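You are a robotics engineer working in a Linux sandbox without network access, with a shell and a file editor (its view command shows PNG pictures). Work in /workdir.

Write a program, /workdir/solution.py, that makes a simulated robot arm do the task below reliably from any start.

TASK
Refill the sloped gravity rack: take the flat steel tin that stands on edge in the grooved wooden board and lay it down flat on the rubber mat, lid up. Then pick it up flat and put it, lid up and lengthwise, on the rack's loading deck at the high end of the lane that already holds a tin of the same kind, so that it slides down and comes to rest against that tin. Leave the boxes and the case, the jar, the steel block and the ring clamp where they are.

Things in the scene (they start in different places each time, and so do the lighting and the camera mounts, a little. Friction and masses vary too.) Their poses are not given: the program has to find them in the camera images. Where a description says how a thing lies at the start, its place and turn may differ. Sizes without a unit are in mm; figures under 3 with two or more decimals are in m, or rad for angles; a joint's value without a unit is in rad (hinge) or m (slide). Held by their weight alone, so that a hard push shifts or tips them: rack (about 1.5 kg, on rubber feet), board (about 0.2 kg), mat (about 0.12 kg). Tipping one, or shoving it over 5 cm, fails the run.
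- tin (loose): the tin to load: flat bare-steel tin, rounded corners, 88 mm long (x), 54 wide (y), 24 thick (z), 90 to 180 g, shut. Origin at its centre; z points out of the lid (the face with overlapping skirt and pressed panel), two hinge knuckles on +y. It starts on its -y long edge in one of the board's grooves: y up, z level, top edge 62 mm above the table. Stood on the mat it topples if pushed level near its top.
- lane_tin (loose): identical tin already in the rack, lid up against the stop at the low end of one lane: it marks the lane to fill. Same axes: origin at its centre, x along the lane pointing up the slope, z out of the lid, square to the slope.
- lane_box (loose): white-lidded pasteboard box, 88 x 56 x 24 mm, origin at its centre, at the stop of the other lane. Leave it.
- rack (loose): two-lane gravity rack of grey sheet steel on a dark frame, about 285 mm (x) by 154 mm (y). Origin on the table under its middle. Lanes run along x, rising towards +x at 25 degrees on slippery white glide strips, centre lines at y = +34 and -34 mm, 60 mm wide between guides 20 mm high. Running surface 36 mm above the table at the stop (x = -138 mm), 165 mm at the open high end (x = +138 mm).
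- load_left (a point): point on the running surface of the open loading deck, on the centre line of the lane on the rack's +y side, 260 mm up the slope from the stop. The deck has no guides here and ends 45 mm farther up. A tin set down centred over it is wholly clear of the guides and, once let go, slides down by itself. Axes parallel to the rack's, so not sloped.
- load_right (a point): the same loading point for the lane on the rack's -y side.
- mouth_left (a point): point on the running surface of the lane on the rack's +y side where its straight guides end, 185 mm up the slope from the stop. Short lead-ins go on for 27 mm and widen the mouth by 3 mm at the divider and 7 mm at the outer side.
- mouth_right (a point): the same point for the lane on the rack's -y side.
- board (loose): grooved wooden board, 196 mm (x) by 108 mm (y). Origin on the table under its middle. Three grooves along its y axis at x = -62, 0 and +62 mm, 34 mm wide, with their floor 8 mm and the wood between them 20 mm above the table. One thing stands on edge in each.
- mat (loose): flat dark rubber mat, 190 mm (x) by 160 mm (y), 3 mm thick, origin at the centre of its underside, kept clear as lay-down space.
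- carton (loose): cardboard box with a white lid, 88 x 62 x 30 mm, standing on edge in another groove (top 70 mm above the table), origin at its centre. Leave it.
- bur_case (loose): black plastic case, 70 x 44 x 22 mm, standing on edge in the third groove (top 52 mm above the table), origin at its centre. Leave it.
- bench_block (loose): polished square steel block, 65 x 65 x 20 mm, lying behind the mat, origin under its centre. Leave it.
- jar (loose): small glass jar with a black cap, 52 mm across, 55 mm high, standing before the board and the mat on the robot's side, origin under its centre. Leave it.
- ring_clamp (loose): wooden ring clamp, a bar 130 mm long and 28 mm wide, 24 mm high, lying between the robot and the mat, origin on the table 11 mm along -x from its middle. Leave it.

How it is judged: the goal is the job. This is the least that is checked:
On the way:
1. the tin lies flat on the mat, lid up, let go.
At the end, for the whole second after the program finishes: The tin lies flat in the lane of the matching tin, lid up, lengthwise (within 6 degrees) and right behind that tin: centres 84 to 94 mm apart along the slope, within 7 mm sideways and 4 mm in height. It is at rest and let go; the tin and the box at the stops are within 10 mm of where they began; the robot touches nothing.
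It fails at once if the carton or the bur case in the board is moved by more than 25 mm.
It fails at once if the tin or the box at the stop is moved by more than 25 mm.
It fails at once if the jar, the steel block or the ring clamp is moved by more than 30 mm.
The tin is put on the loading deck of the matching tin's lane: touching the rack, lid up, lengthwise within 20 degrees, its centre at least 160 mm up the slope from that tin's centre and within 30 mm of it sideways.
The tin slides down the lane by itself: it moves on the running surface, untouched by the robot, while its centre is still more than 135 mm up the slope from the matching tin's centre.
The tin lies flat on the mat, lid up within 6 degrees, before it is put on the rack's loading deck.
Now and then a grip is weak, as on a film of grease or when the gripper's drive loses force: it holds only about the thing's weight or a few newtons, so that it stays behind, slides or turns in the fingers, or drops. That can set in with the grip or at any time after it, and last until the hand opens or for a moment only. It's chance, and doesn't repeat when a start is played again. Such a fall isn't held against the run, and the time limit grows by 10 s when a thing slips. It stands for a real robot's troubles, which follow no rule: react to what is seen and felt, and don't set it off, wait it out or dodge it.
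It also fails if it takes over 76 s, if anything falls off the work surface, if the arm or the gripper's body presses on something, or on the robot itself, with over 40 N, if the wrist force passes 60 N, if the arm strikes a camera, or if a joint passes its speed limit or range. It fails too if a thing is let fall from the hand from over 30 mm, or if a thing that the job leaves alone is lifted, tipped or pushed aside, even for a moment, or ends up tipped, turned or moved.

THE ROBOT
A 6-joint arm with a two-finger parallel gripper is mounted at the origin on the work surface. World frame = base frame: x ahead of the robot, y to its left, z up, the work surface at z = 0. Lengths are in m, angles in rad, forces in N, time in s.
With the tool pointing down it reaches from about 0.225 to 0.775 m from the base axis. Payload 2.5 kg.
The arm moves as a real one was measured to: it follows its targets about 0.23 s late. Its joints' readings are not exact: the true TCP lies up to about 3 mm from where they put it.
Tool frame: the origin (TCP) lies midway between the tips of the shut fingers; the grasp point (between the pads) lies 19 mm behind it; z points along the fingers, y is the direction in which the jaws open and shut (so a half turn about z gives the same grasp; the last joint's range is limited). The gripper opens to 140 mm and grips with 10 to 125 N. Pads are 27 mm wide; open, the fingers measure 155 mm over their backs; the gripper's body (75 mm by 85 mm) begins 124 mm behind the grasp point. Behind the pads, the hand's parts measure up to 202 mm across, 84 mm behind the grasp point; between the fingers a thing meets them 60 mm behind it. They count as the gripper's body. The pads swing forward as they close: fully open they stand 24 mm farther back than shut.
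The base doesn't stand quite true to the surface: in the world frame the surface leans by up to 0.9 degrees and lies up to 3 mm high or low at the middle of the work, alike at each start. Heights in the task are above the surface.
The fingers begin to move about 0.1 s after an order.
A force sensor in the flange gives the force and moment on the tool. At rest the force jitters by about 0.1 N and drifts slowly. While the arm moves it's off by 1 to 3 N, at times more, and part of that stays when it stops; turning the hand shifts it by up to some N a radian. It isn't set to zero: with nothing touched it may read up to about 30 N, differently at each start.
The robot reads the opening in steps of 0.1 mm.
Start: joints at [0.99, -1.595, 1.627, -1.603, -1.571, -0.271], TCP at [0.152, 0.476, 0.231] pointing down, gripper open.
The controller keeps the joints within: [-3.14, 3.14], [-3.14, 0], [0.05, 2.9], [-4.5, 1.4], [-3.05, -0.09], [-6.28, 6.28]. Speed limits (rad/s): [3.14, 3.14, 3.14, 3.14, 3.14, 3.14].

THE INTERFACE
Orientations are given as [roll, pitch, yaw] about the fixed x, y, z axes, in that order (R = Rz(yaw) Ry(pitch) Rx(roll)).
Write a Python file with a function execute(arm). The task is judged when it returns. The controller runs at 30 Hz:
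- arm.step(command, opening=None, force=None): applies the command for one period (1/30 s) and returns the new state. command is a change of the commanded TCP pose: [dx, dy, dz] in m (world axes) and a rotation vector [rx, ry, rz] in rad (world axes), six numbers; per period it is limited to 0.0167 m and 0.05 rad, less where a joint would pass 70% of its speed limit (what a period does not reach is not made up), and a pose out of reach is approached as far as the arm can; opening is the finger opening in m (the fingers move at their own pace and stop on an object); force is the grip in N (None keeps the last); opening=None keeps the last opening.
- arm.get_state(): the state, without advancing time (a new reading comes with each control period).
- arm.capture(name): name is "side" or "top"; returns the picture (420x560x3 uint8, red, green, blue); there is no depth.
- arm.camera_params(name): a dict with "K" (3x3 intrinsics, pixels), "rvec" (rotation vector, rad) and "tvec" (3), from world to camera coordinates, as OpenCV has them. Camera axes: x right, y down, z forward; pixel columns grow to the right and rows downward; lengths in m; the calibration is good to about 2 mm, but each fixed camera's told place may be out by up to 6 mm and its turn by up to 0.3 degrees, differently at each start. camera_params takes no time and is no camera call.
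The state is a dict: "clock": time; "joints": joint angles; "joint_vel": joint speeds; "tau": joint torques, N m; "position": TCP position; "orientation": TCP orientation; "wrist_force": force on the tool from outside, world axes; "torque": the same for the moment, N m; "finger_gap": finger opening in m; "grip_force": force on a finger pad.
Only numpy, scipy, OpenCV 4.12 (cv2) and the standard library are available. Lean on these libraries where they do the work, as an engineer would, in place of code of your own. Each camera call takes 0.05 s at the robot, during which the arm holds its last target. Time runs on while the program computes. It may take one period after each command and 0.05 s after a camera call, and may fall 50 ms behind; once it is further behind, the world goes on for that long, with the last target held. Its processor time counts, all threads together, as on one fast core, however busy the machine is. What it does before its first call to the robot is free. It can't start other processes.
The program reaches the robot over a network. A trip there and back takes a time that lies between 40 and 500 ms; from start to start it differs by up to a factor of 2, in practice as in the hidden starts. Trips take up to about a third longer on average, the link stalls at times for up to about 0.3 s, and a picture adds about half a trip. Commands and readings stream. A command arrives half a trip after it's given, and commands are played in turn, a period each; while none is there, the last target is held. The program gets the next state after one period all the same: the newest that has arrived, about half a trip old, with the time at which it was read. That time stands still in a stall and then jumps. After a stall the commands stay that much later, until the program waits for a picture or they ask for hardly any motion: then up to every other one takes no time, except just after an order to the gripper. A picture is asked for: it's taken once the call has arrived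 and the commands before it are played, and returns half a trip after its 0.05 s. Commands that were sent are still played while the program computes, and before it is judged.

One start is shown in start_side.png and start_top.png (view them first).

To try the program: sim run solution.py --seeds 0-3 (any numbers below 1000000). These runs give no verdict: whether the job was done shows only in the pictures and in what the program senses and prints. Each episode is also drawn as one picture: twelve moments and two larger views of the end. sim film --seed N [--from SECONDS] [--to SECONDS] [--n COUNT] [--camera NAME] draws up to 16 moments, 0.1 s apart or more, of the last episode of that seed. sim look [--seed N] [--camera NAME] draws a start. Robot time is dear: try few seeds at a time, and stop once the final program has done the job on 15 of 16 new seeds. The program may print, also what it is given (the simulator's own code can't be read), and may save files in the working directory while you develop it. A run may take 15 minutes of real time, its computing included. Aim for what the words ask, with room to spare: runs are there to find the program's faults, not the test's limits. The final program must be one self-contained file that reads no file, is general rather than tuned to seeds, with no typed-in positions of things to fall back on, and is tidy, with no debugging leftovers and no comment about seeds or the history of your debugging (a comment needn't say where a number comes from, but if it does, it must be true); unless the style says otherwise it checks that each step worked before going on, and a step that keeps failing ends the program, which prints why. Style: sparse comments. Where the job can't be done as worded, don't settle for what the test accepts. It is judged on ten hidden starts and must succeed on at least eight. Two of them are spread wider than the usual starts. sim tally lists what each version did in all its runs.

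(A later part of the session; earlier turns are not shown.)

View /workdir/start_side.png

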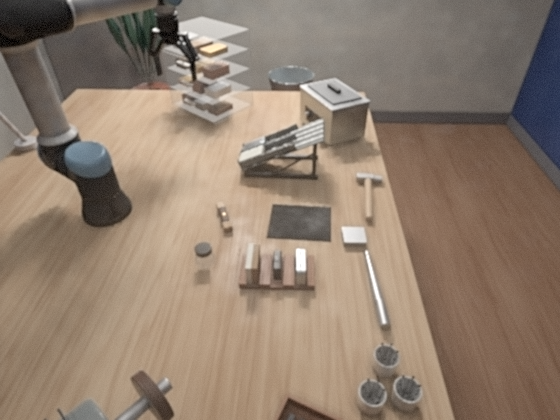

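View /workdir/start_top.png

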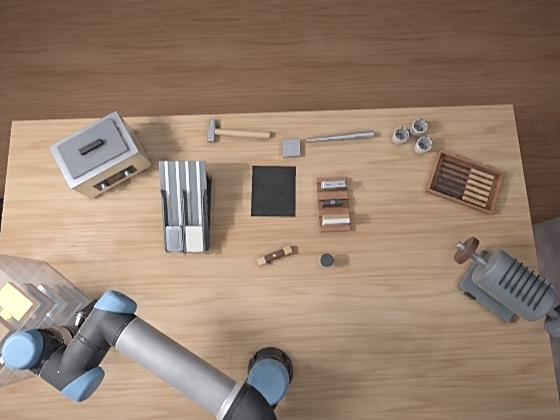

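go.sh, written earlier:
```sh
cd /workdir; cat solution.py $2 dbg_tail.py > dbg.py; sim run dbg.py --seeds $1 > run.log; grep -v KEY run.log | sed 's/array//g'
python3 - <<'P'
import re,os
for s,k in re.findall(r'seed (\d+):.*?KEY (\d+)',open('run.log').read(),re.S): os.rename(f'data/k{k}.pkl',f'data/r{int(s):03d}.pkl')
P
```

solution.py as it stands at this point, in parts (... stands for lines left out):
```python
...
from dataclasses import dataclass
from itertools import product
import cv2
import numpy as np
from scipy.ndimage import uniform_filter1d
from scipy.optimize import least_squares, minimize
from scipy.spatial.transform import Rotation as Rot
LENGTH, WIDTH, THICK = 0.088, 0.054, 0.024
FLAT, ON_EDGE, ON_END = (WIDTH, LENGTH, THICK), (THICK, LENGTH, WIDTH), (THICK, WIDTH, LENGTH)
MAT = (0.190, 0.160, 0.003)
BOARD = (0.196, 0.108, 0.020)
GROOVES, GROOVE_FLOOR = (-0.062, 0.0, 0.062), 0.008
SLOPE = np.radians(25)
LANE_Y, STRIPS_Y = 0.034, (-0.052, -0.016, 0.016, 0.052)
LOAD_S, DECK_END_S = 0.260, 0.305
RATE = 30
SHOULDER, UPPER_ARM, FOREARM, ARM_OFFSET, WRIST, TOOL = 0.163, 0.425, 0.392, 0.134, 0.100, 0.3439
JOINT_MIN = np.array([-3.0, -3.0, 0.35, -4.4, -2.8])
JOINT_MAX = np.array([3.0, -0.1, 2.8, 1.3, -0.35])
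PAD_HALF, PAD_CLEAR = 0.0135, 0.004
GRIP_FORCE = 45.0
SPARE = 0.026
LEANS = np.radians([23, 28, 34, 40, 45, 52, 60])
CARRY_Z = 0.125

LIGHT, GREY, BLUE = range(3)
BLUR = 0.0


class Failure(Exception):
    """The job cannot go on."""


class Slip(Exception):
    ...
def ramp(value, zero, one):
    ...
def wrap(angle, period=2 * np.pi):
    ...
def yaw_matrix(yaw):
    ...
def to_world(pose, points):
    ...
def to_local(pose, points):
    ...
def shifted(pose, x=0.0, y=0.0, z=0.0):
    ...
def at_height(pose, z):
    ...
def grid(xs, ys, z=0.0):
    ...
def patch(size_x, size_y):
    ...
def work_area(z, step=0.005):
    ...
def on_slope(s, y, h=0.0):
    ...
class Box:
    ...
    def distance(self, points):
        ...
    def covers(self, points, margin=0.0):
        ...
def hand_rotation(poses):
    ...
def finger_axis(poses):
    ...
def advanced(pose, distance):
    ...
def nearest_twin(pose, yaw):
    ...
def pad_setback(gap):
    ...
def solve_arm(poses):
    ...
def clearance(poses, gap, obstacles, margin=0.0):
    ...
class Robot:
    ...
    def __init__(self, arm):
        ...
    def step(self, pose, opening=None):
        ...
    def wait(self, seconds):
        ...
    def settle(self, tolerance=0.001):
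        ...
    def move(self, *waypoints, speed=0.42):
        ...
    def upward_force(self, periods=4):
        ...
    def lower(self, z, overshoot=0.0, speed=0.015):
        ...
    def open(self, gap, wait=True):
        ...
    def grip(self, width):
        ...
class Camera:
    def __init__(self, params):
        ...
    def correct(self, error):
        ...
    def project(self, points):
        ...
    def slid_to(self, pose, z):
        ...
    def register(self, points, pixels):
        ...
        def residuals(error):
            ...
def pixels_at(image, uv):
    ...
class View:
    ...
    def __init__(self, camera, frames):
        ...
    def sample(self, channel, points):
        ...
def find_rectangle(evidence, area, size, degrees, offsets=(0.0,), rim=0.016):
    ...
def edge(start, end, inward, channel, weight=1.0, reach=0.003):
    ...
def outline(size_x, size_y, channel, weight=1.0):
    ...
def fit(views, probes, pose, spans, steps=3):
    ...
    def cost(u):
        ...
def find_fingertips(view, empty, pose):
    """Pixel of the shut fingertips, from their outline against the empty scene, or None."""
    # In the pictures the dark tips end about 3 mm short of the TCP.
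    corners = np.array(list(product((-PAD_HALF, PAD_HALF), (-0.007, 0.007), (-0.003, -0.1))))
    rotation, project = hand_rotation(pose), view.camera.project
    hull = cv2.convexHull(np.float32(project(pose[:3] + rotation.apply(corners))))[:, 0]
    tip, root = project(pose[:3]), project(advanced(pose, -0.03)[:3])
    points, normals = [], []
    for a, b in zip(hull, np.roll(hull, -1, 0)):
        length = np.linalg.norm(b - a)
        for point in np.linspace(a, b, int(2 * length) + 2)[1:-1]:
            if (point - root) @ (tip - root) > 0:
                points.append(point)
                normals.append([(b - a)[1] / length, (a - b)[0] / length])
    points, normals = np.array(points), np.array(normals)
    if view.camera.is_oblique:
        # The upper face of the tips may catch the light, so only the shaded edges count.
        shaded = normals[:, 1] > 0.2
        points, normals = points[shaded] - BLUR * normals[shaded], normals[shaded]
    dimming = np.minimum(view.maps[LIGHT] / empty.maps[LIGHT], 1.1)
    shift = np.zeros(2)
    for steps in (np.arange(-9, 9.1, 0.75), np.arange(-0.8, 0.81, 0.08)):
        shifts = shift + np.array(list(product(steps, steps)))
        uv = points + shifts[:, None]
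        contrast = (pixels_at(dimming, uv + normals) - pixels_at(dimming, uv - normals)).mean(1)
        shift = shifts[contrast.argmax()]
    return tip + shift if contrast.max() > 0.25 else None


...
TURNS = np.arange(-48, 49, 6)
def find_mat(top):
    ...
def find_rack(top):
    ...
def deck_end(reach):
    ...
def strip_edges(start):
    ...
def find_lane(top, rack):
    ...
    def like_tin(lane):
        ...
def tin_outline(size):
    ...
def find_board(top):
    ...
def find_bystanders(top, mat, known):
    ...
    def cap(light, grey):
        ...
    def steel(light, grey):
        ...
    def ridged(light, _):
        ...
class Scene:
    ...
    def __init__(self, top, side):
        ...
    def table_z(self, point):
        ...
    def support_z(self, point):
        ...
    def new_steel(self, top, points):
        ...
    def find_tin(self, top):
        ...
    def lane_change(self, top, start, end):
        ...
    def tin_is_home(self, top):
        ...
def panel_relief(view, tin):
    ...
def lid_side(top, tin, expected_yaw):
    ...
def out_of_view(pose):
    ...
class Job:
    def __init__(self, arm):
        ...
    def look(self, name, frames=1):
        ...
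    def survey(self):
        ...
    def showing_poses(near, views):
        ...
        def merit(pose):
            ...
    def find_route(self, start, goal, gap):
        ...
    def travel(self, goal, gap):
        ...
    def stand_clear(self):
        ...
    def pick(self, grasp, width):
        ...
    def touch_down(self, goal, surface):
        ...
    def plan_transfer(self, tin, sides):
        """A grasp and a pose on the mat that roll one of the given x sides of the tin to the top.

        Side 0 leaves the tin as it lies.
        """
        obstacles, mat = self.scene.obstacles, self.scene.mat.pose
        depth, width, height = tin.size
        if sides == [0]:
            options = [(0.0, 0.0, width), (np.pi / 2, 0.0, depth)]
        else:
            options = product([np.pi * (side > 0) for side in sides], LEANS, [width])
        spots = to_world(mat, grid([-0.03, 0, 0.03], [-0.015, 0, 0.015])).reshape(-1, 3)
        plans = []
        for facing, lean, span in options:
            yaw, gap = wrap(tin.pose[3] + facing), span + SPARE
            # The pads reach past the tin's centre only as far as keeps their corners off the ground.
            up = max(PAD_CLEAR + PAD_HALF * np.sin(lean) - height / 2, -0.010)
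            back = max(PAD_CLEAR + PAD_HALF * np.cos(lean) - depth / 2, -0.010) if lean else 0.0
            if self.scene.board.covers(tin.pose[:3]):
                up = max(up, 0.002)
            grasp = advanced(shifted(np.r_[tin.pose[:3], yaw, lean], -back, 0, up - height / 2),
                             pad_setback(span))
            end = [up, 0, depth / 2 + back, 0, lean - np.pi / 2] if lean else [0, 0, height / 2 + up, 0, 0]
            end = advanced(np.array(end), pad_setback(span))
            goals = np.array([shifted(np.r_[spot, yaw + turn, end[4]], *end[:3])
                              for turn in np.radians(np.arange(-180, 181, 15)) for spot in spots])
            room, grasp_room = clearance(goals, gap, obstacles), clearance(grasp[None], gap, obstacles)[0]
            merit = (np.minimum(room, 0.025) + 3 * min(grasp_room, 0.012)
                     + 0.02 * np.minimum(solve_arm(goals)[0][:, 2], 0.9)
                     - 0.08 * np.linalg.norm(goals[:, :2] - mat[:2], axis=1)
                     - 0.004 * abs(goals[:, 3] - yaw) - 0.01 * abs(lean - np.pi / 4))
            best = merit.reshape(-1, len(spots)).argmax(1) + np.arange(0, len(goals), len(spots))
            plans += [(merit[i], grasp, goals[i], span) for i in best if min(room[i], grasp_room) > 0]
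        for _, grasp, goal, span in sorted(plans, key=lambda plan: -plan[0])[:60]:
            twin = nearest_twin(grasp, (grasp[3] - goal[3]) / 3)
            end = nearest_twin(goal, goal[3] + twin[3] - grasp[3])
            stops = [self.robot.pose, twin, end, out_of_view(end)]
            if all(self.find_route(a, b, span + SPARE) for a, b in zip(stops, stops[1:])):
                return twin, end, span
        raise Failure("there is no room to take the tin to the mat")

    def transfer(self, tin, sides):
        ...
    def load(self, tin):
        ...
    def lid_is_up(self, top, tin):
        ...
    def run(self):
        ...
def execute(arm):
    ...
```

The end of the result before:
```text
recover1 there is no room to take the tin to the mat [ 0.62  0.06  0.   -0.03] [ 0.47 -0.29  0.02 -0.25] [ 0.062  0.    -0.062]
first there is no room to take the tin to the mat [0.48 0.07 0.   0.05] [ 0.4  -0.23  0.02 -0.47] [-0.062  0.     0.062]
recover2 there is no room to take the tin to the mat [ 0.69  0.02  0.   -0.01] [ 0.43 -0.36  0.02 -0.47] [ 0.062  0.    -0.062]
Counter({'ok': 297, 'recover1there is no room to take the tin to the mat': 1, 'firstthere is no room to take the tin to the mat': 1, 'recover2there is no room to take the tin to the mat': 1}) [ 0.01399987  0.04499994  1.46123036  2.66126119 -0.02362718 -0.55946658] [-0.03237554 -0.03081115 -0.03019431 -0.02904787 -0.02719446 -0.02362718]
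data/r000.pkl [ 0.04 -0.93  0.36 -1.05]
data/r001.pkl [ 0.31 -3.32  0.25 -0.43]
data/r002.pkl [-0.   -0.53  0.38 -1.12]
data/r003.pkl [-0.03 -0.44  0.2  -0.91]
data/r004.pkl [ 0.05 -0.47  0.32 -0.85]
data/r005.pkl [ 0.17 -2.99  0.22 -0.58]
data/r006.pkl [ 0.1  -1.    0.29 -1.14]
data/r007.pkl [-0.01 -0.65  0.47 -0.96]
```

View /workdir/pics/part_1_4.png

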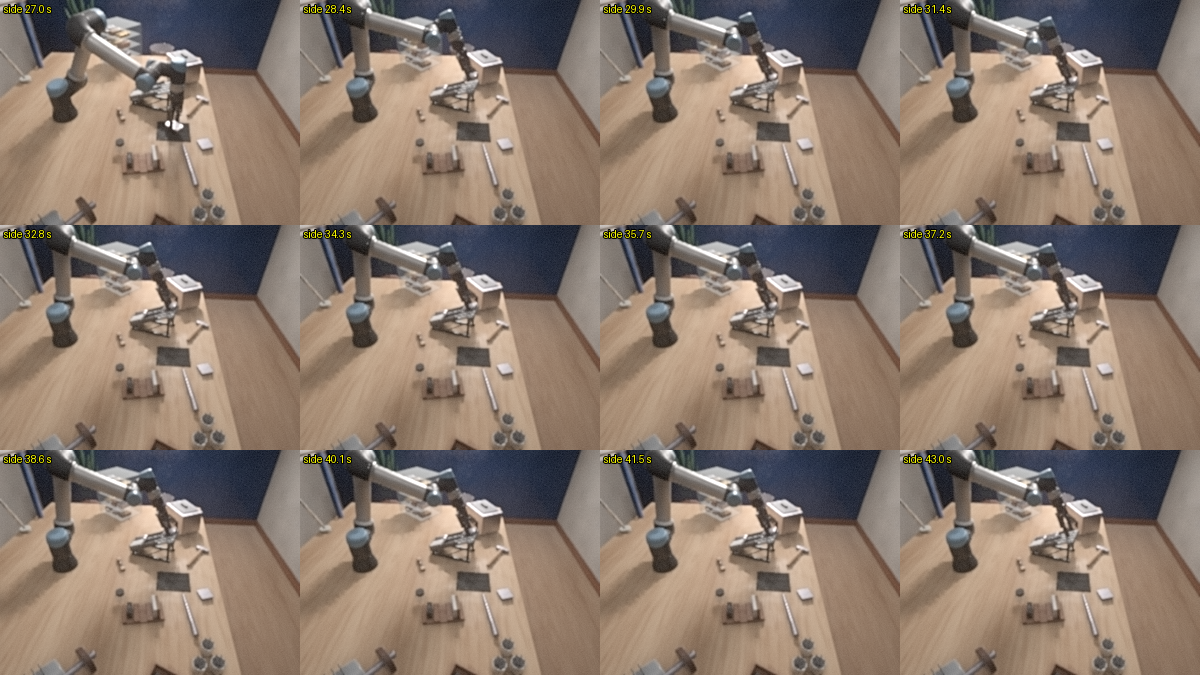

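```bash
cd /workdir; cp ph.py p4.py; cat >> p4.py <<'E'
rep("BLUR = 0.0\n","")
rep("points[shaded] - BLUR * normals[shaded]","points[shaded]")
rep("""    # In the pictures the dark tips end about 3 mm short of the TCP.
    corners = np.array(list(product((-PAD_HALF, PAD_HALF), (-0.007, 0.007), (-0.003, -0.1))))
""","""    # In the pictures the dark tips look a little narrower and shorter than the pads are.
    corners = np.array(list(product((-0.0115, 0.0115), (-0.007, 0.007), (-0.0025, -0.1))))
""")
rep("[23, 28, 34, 40, 45, 52, 60])\n","[15, 22, 28, 34, 40, 45, 52, 60])\nMAX_TILT = np.radians(63)\n")
rep("""            end = [up, 0, depth / 2 + back, 0, lean - np.pi / 2] if lean else [0, 0, height / 2 + up, 0, 0]
""","""            rolled = [up, 0, depth / 2 + back, 0, max(lean - np.pi / 2, -MAX_TILT)]
            end = rolled if lean else [0, 0, height / 2 + up, 0, 0]
""")
rep("- 0.01 * abs(lean - np.pi / 4))","- 0.04 * (lean - np.pi / 4) ** 2)")
open('solution.py','w').write(s)
E
python3 p4.py; python3 t5.py; bash go.sh 5,8-16 > o.log; grep -v -e fingertips -e 'False, ' -e drawn -e printed -e lid_side o.log | cut -c1-190
```

```text
recover1 there is no room to take the tin to the mat [ 0.62  0.06  0.   -0.03] [ 0.47 -0.29  0.02 -0.25] [ 0.062  0.    -0.062]
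Counter({'ok': 299, 'recover1there is no room to take the tin to the mat': 1}) [ 0.01399987  0.04499994  1.46123036  2.66126119 -0.02362718 -0.48695291] [-0.03237554 -0.03081115 -0.03019431 -0.02904787 -0.02726491 -0.02362718]
seed 5: ran (36.63 s, 0.72 s of it while the program computed)
  peaks (forces smoothed over 0.04 s; joint_speed as a share of its limit): {'wrist_N': 20.89, 'joint_speed': 0.48}
      6.4 __init__ mat [ 0.478   0.01    0.0014 -0.0282] rack [ 0.5466  0.2518  0.0037 -0.001 ] lane 0.034 tin [ 0.5867 -0.2537  0.0591  0.4136] n 10
      6.5 plan_transfer (([ 0.5852, -0.2543,  0.0268,  0.4136,  0.384 ]), ([ 0.4731,  0.0093,  0.0143,  0.1518, -1.0996]), 0.088)
     10.3 grip (0.085956, 48)
     15.7 lower (True, 3.8)
     18.7 lane_change 0.01
     18.7 lane_change 0.006
     18.8 find_tin Box(pose=([0.4779, 0.0101, 0.0254, 0.1274]), size=(0.054, 0.088, 0.024))
     18.8 panel_relief 0.101
     19.2 panel_relief 0.102
     24.6 grip (0.051968, 46)
     31.6 lower (True, -0.6)
     35.2 lane_change 0.39
     35.2 lane_change 0.013
    Done: the tin rests against the one in its lane.
seed 8: ran (36.76 s, 0.66 s of it while the program computed)
  peaks (forces smoothed over 0.04 s; joint_speed as a share of its limit): {'wrist_N': 19.56, 'joint_speed': 0.47}
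      6.5 __init__ mat [ 0.5875 -0.0191 -0.0001 -0.0348] rack [ 0.4372  0.2462  0.0014 -0.2447] lane 0.034 tin [ 0.6037 -0.3068  0.053   0.1993] n 10
      6.6 plan_transfer (([ 0.6035, -0.3069,  0.0211,  0.1993,  0.4887]), ([ 0.5848, -0.0232,  0.0122,  0.9847, -1.0821]), 0.088)
     10.3 grip (0.086072, 49)
     16.3 lower (True, 1.4)
     19.6 lane_change 0.032
     19.6 lane_change 0.027
     19.7 find_tin Box(pose=([ 0.5903, -0.0144,  0.0239,  0.9964]), size=(0.054, 0.088, 0.024))
     19.7 panel_relief 0.057
     20.1 panel_relief 0.006
     25.6 grip (0.051968, 47)
     31.9 lower (True, -1.4)
     35.4 lane_change 0.461
     35.4 lane_change 0.026
    Done: the tin rests against the one in its lane.
seed 9: stopped at 76.00 s: out of time (76.0 s, 2.02 s of it while the program computed)
  peaks (forces smoothed over 0.04 s; joint_speed as a share of its limit): {'wrist_N': 18.5, 'joint_speed': 0.49}
      5.5 __init__ mat [ 0.4716  0.007   0.0022 -0.0928] rack [0.4778 0.3027 0.0065 0.0429] lane -0.034 tin [ 0.4988 -0.2034  0.0608  0.5139] n 10
      5.6 plan_transfer (([ 0.4986, -0.2035,  0.0289,  0.5139,  0.4887]), ([ 0.4673,  0.0046,  0.0144,  0.5139, -1.0821]), 0.088)
      9.5 grip (0.085956, 47)
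     15.2 lower (True, 0.5)
     18.0 lane_change 0.027
     18.0 lane_change 0.018
     18.2 find_tin Box(pose=([0.47  , 0.0059, 0.0262, 0.5071]), size=(0.054, 0.088, 0.024))
     18.2 panel_relief 0.028
     18.5 panel_relief 0.023
     18.7 plan_transfer (([0.4836, 0.0134, 0.0102, 0.5071, 0.7854]), ([ 0.4681,  0.005 ,  0.0137,  0.5071, -0.7854]), 0.088)
     23.3 grip (0.086072, 46)
     29.3 lower (True, 0.5)
     32.0 lane_change 0.024
     32.0 lane_change 0.018
     32.1 find_tin Box(pose=([0.4704, 0.0068, 0.0562, 0.492 ]), size=(0.024, 0.088, 0.054))
     32.2 plan_transfer (([0.4739, 0.0087, 0.0137, 0.492 , 0.7854]), ([ 0.4593,  0.0146,  0.0102,  0.492 , -0.7854]), 0.088)
     36.8 grip (0.085956, 46)
     42.6 lower (True, 0.9)
     45.3 lane_change 0.026
     45.3 lane_change 0.019
     45.4 find_tin Box(pose=([0.4716, 0.022 , 0.0262, 0.4973]), size=(0.054, 0.088, 0.024))
     45.4 panel_relief 0.022
     45.8 panel_relief 0.009
     46.0 plan_transfer (([0.4852, 0.0294, 0.0102, 0.4973, 0.7854]), ([ 0.4681,  0.0051,  0.0137,  0.4973, -0.7854]), 0.088)
     50.6 grip (0.086072, 46)
     56.4 lower (True, 0.8)
     59.3 lane_change 0.023
     59.3 lane_change 0.02
     59.5 find_tin Box(pose=([0.471 , 0.0073, 0.0562, 0.4849]), size=(0.024, 0.088, 0.054))
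     59.6 plan_transfer (([0.4745, 0.0092, 0.0137, 0.4849, 0.7854]), ([ 0.4592,  0.0147,  0.0102,  0.4849, -0.7854]), 0.088)
     64.2 grip (0.085956, 47)
     70.0 lower (True, 0.3)
     72.9 lane_change 0.024
     72.9 lane_change 0.019
     73.0 find_tin Box(pose=([0.4718, 0.0221, 0.0262, 0.471 ]), size=(0.054, 0.088, 0.024))
     73.0 panel_relief 0.031
     73.4 panel_relief 0.025
seed 10: ran (37.12 s, 0.72 s of it while the program computed)
  peaks (forces smoothed over 0.04 s; joint_speed as a share of its limit): {'wrist_N': 18.38, 'joint_speed': 0.45}
      6.6 __init__ mat [ 0.4752 -0.0683  0.0013 -0.0333] rack [ 0.4875  0.181   0.0016 -0.2394] lane 0.034 tin [ 0.5371 -0.2688  0.0584 -0.0485] n 10
      6.8 plan_transfer (([ 0.541 , -0.269 ,  0.0279, -0.0485,  0.7854]), ([ 0.4717, -0.0682,  0.0093, -0.0485, -0.7854]), 0.088)
     10.5 grip (0.08584, 48)
     16.5 lower (True, 1.3)
     19.3 lane_change 0.01
     19.3 lane_change 0.009
     19.5 find_tin Box(pose=([ 0.472 , -0.0677,  0.0253, -0.0646]), size=(0.054, 0.088, 0.024))
     19.5 panel_relief 0.075
     19.9 panel_relief 0.0
     25.3 grip (0.052084, 45)
     32.2 lower (True, 0.2)
     35.7 lane_change 0.358
     35.7 lane_change 0.031
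    Done: the tin rests against the one in its lane.
seed 11: stopped at 76.00 s: out of time (76.0 s, 2.02 s of it while the program computed)
  peaks (forces smoothed over 0.04 s; joint_speed as a share of its limit): {'wrist_N': 30.58, 'joint_speed': 0.46}
      5.6 __init__ mat [ 0.485  -0.082   0.0004  0.0032] rack [ 0.3882  0.3378  0.0025 -0.2876] lane -0.034 tin [ 0.4058 -0.2859  0.0552  0.1123] n 10
      5.7 plan_transfer (([ 0.4097, -0.2855,  0.0247,  0.1123,  0.7854]), ([ 0.4815, -0.0824,  0.0085,  0.1123, -0.7854]), 0.088)
      9.6 grip (0.085956, 47)
     15.2 lower (True, 1.1)
     17.7 lane_change 0.036
     17.7 lane_change 0.019
     17.9 find_tin Box(pose=([ 0.4878, -0.0817,  0.0244,  0.1048]), size=(0.054, 0.088, 0.024))
     17.9 panel_relief 0.027
     18.2 panel_relief 0.009
     18.4 plan_transfer (([ 0.5032, -0.08  ,  0.0085,  0.1048,  0.7854]), ([ 0.481 , -0.0824,  0.0119,  0.1048, -0.7854]), 0.088)
     23.0 grip (0.086188, 47)
     28.7 lower (True, 1.9)
     31.2 lane_change 0.037
     31.2 lane_change 0.02
     31.3 find_tin Box(pose=([ 0.4848, -0.0813,  0.0544,  0.1082]), size=(0.024, 0.088, 0.054))
     31.4 plan_transfer (([ 0.4888, -0.0809,  0.0119,  0.1082,  0.7854]), ([ 0.4995, -0.0836,  0.0085,  0.1082, -0.7854]), 0.088)
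     36.0 grip (0.085956, 46)
     41.8 lower (True, 1.8)
     44.4 lane_change 0.036
     44.4 lane_change 0.022
     44.5 find_tin Box(pose=([ 0.5154, -0.0812,  0.0244,  0.0959]), size=(0.054, 0.088, 0.024))
     44.5 panel_relief 0.023
     44.8 panel_relief 0.004
     45.1 plan_transfer (([ 0.5308, -0.0798,  0.0085,  0.0959,  0.7854]), ([ 0.481 , -0.0824,  0.0119,  0.0959, -0.7854]), 0.088)
     49.8 grip (0.086188, 46)
     56.0 lower (True, 1.1)
     58.5 lane_change 0.033
     58.5 lane_change 0.022
     58.7 find_tin Box(pose=([ 0.4855, -0.0813,  0.0544,  0.1045]), size=(0.024, 0.088, 0.054))
     58.8 plan_transfer (([ 0.4895, -0.0809,  0.0119,  0.1045,  0.7854]), ([ 0.4995, -0.0835,  0.0085,  0.1045, -0.7854]), 0.088)
     63.3 grip (0.086072, 46)
     69.3 lower (True, 1.1)
     71.9 lane_change 0.034
     71.9 lane_change 0.02
     72.0 find_tin Box(pose=([ 0.5148, -0.0818,  0.0244,  0.088 ]), size=(0.054, 0.088, 0.024))
     72.0 panel_relief 0.031
     72.3 panel_relief 0.009
seed 12: ran (34.18 s, 0.7 s of it while the program computed)
  peaks (forces smoothed over 0.04 s; joint_speed as a share of its limit): {'wrist_N': 32.7, 'joint_speed': 0.44}
      5.8 __init__ mat [ 0.6642  0.0542 -0.0003  0.0043] rack [ 0.4109  0.3579 -0.0111 -0.2242] lane -0.034 tin [ 0.554  -0.3357  0.0619 -0.1531] n 10
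      5.9 plan_transfer (([ 0.5598, -0.3366,  0.0321, -0.1531,  0.9076]), ([ 0.6626,  0.0564,  0.0059, -0.9385, -0.6632]), 0.088)
      9.5 grip (0.085724, 49)
     15.4 lower (True, 3.9)
     18.5 lane_change 0.042
     18.5 lane_change 0.014
     18.6 find_tin Box(pose=([ 0.6614,  0.0574,  0.0237, -0.9346]), size=(0.054, 0.088, 0.024))
     18.6 panel_relief 0.04
     19.0 panel_relief 0.039
     23.9 grip (0.051968, 47)
     29.1 lower (True, 14.1)
     32.8 lane_change 0.309
     32.8 lane_change 0.02
    Done: the tin rests against the one in its lane.
seed 13: ran (97.24 s, 2.93 s of it while the program computed)
  peaks (forces smoothed over 0.04 s; joint_speed as a share of its limit): {'wrist_N': 32.9, 'joint_speed': 0.48}
      7.6 __init__ mat [ 0.5381 -0.0797 -0.0001  0.0602] rack [ 0.5207  0.2457  0.0019 -0.1852] lane -0.034 tin [ 0.4865 -0.3036  0.0533  0.0702] n 10
      7.7 plan_transfer (([ 0.4862, -0.3036,  0.0214,  0.0702,  0.4887]), ([ 0.534 , -0.0824,  0.0121,  0.5938, -1.0821]), 0.088)
     11.4 grip (0.086188, 47)
     17.1 lower (True, 1.2)
     20.0 lane_change 0.006
     20.0 lane_change 0.005
     20.1 find_tin Box(pose=([ 0.5419, -0.077 ,  0.0239,  0.5957]), size=(0.054, 0.088, 0.024))
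     20.1 panel_relief 0.027
     20.5 panel_relief 0.017
     20.7 plan_transfer (([ 0.5548, -0.0682,  0.0079,  0.5957,  0.7854]), ([ 0.5348, -0.0819,  0.0114,  0.5957, -0.7854]), 0.088)
     25.7 grip (0.086188, 46)
     30.8 lower (True, 7.1)
     33.5 lane_change 0.006
     33.5 lane_change 0.005
     33.7 find_tin Box(pose=([ 0.5406, -0.0789,  0.0539,  0.5892]), size=(0.024, 0.088, 0.054))
     33.8 plan_transfer (([ 0.5373, -0.0811,  0.0114,  0.5892, -0.7854]), ([ 0.5519, -0.086 ,  0.0079,  0.5892,  0.7854]), 0.088)
     38.4 grip (0.086188, 48)
     44.2 lower (True, 0.4)
     46.9 lane_change 0.004
     46.9 lane_change 0.006
     47.0 find_tin Box(pose=([ 0.537 , -0.0941,  0.0239,  0.5962]), size=(0.054, 0.088, 0.024))
     47.0 panel_relief 0.028
     47.3 panel_relief 0.018
     47.6 plan_transfer (([ 0.5499, -0.0854,  0.0079,  0.5962,  0.7854]), ([ 0.5348, -0.0819,  0.0114,  0.5962, -0.7854]), 0.088)
     52.0 grip (0.086188, 46)
    Looking again: the tin left the fingers.
     55.3 lane_change 0.004
     55.3 lane_change 0.006
     55.5 find_tin Box(pose=([ 0.5364, -0.0924,  0.0239,  0.5903]), size=(0.054, 0.088, 0.024))
     55.5 panel_relief 0.028
     55.8 panel_relief 0.018
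     56.0 plan_transfer (([ 0.5493, -0.0838,  0.0079,  0.5903,  0.7854]), ([ 0.5348, -0.0819,  0.0114,  0.5903, -0.7854]), 0.088)
     60.5 grip (0.086188, 46)
     66.4 lower (True, 2.3)
     69.1 lane_change 0.004
     69.1 lane_change 0.006
     69.2 find_tin Box(pose=([ 0.5382, -0.08  ,  0.0539,  0.5824]), size=(0.024, 0.088, 0.054))
     69.4 plan_transfer (([ 0.5415, -0.0778,  0.0114,  0.5824,  0.7854]), ([ 0.5242, -0.0732,  0.0079,  0.5824, -0.7854]), 0.088)
     73.8 grip (0.085956, 46)
     79.4 lower (True, 2.2)
     82.2 lane_change 0.004
     82.2 lane_change 0.005
     82.3 find_tin Box(pose=([ 0.5368, -0.0643,  0.0239,  0.5831]), size=(0.054, 0.088, 0.024))
     82.3 panel_relief 0.021
     82.7 panel_relief 0.012
     82.9 plan_transfer (([ 0.5497, -0.0558,  0.0079,  0.5831,  0.7854]), ([ 0.5348, -0.0819,  0.0114,  0.5831, -0.7854]), 0.088)
     87.3 grip (0.086188, 46)
     92.9 lower (True, 2.5)
     95.6 lane_change 0.006
     95.6 lane_change 0.005
     95.8 find_tin Box(pose=([ 0.5391, -0.0799,  0.0539,  0.5749]), size=(0.024, 0.088, 0.054))
    Stopped: the tin is still not in its lane after several tries.
seed 14: stopped at 76.00 s: out of time (76.0 s, 2.28 s of it while the program computed)
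  peaks (forces smoothed over 0.04 s; joint_speed as a share of its limit): {'wrist_N': 16.24, 'joint_speed': 0.45}
      5.8 __init__ mat [ 0.522  -0.0479  0.0003 -0.0902] rack [0.491  0.2716 0.0031 0.0816] lane 0.034 tin [ 0.4341 -0.3219  0.0521  0.1404] n 10
      5.9 plan_transfer (([ 0.4381, -0.3213,  0.0216,  0.1404,  0.7854]), ([ 0.5185, -0.0483,  0.0083,  0.1404, -0.7854]), 0.088)
      9.6 grip (0.085956, 47)
     15.2 lower (True, 1.8)
     17.9 lane_change 0.047
     17.9 lane_change 0.008
     18.0 find_tin Box(pose=([ 0.5279, -0.0477,  0.0243,  0.1329]), size=(0.054, 0.088, 0.024))
     18.0 panel_relief 0.028
     18.4 panel_relief 0.018
     18.6 plan_transfer (([ 0.5433, -0.0457,  0.0083,  0.1329,  0.7854]), ([ 0.518 , -0.0484,  0.0118,  0.1329, -0.7854]), 0.088)
     23.3 grip (0.086188, 47)
     29.2 lower (True, 1.5)
     32.0 lane_change 0.051
     32.0 lane_change 0.009
     32.1 find_tin Box(pose=([ 0.5226, -0.0477,  0.0543,  0.1203]), size=(0.024, 0.088, 0.054))
     32.3 plan_transfer (([ 0.5265, -0.0472,  0.0118,  0.1203,  0.7854]), ([ 0.5364, -0.0524,  0.0083,  0.1203, -0.7854]), 0.088)
     36.9 grip (0.085956, 46)
     42.9 lower (True, 1.2)
     45.7 lane_change 0.05
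     45.7 lane_change 0.008
     45.8 find_tin Box(pose=([ 0.5526, -0.0511,  0.0243,  0.1048]), size=(0.054, 0.088, 0.024))
     45.8 panel_relief 0.021
     46.1 panel_relief 0.011
     46.4 plan_transfer (([ 0.5681, -0.0495,  0.0083,  0.1048,  0.7854]), ([ 0.518 , -0.0483,  0.0118,  0.1048, -0.7854]), 0.088)
     51.0 grip (0.086072, 47)
     57.1 lower (True, 1.0)
     59.8 lane_change 0.05
     59.8 lane_change 0.008
     59.9 find_tin Box(pose=([ 0.5226, -0.0477,  0.0543,  0.0976]), size=(0.024, 0.088, 0.054))
     60.0 plan_transfer (([ 0.5266, -0.0473,  0.0118,  0.0976,  0.7854]), ([ 0.5364, -0.0521,  0.0083,  0.0976, -0.7854]), 0.088)
     64.7 grip (0.085956, 46)
     70.9 lower (True, 0.8)
     73.6 lane_change 0.049
     73.6 lane_change 0.009
     73.8 find_tin Box(pose=([ 0.552 , -0.0513,  0.0243,  0.0792]), size=(0.054, 0.088, 0.024))
     73.8 panel_relief 0.028
     74.1 panel_relief 0.017
     74.3 plan_transfer (([ 0.5675, -0.0501,  0.0083,  0.0792,  0.7854]), ([ 0.518 , -0.0482,  0.0118,  0.0792, -0.7854]), 0.088)
seed 15: stopped at 86.00 s: out of time (86.0 s, 2.21 s of it while the program computed)
  peaks (forces smoothed over 0.04 s; joint_speed as a share of its limit): {'wrist_N': 18.06, 'joint_speed': 0.45}
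      5.6 __init__ mat [ 0.5827 -0.0266  0.0006  0.0668] rack [ 0.5845  0.221   0.0022 -0.2862] lane -0.034 tin [ 0.6708 -0.2193  0.0536  0.1338] n 10
      5.7 plan_transfer (([ 0.6766, -0.2185,  0.0238,  0.1338,  0.9076]), ([ 0.5799, -0.0269,  0.0068,  0.1338, -0.6632]), 0.088)
      9.2 grip (0.08584, 49)
     15.2 lower (True, 0.4)
     18.0 lane_change 0.019
     18.0 lane_change 0.012
     18.2 find_tin Box(pose=([ 0.5855, -0.0256,  0.0246,  0.1152]), size=(0.054, 0.088, 0.024))
     18.2 panel_relief 0.027
     18.5 panel_relief 0.024
     18.7 plan_transfer (([ 0.5701, -0.0274,  0.0086,  0.1152, -0.7854]), ([ 0.5866, -0.0261,  0.0121,  0.1152,  0.7854]), 0.088)
     23.5 grip (0.08584, 49)
     29.9 lower (True, -0.8)
     32.9 lane_change 0.019
     32.9 lane_change 0.014
     33.0 find_tin Box(pose=([ 0.5817, -0.0264,  0.0546,  0.1072]), size=(0.024, 0.088, 0.054))
     33.2 plan_transfer (([ 0.5778, -0.0268,  0.0121,  0.1072, -0.7854]), ([ 0.5682, -0.0269,  0.0086,  0.1072,  0.7854]), 0.088)
     38.0 grip (0.086072, 50)
     44.3 lower (True, 0.4)
     47.3 lane_change 0.019
     47.3 lane_change 0.014
     47.4 find_tin Box(pose=([ 0.5517, -0.0277,  0.0246,  0.1111]), size=(0.054, 0.088, 0.024))
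     47.4 panel_relief 0.022
     47.7 panel_relief 0.008
     48.0 plan_transfer (([ 0.5363, -0.0294,  0.0086,  0.1111, -0.7854]), ([ 0.5866, -0.0261,  0.0121,  0.1111,  0.7854]), 0.088)
     52.5 grip (0.08584, 49)
     59.6 lower (True, -2.1)
     62.6 lane_change 0.018
     62.6 lane_change 0.013
     62.8 find_tin Box(pose=([ 0.5813, -0.028 ,  0.0546,  0.1069]), size=(0.024, 0.088, 0.054))
     62.9 plan_transfer (([ 0.5773, -0.0284,  0.0121,  0.1069, -0.7854]), ([ 0.5682, -0.0269,  0.0086,  0.1069,  0.7854]), 0.088)
     67.7 grip (0.086188, 49)
     74.1 lower (True, -0.4)
     77.1 lane_change 0.018
     77.1 lane_change 0.014
     77.2 find_tin Box(pose=([ 0.5511, -0.0281,  0.0246,  0.0996]), size=(0.054, 0.088, 0.024))
     77.2 panel_relief 0.029
     77.5 panel_relief 0.024
     77.8 plan_transfer (([ 0.5357, -0.0296,  0.0086,  0.0996, -0.7854]), ([ 0.5866, -0.0262,  0.0121,  0.0996,  0.7854]), 0.088)
     82.3 grip (0.08584, 49)
seed 16: ran (37.32 s, 0.67 s of it while the program computed)
  peaks (forces smoothed over 0.04 s; joint_speed as a share of its limit): {'wrist_N': 18.92, 'joint_speed': 0.44}
      6.0 __init__ mat [ 0.6558 -0.0851 -0.0008 -0.0706] rack [ 0.5129  0.2247  0.0032 -0.2152] lane 0.034 tin [ 0.4745 -0.249   0.0527 -0.0788] n 10
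      6.2 plan_transfer (([ 0.4804, -0.2494,  0.0229, -0.0788,  0.9076]), ([ 0.6537, -0.087 ,  0.0054,  0.7066, -0.6632]), 0.088)
     10.1 grip (0.085724, 48)
     15.9 lower (True, 3.3)
     19.1 lane_change 0.036
     19.1 lane_change 0.005
     19.2 find_tin Box(pose=([ 0.6609, -0.0801,  0.0232,  0.6907]), size=(0.054, 0.088, 0.024))
     19.2 panel_relief 0.071
     19.6 panel_relief 0.059
     25.0 grip (0.051968, 47)
     32.4 lower (True, -3.6)
     36.0 lane_change 0.354
     36.0 lane_change 0.004
    Done: the tin rests against the one in its lane.
10 run
```

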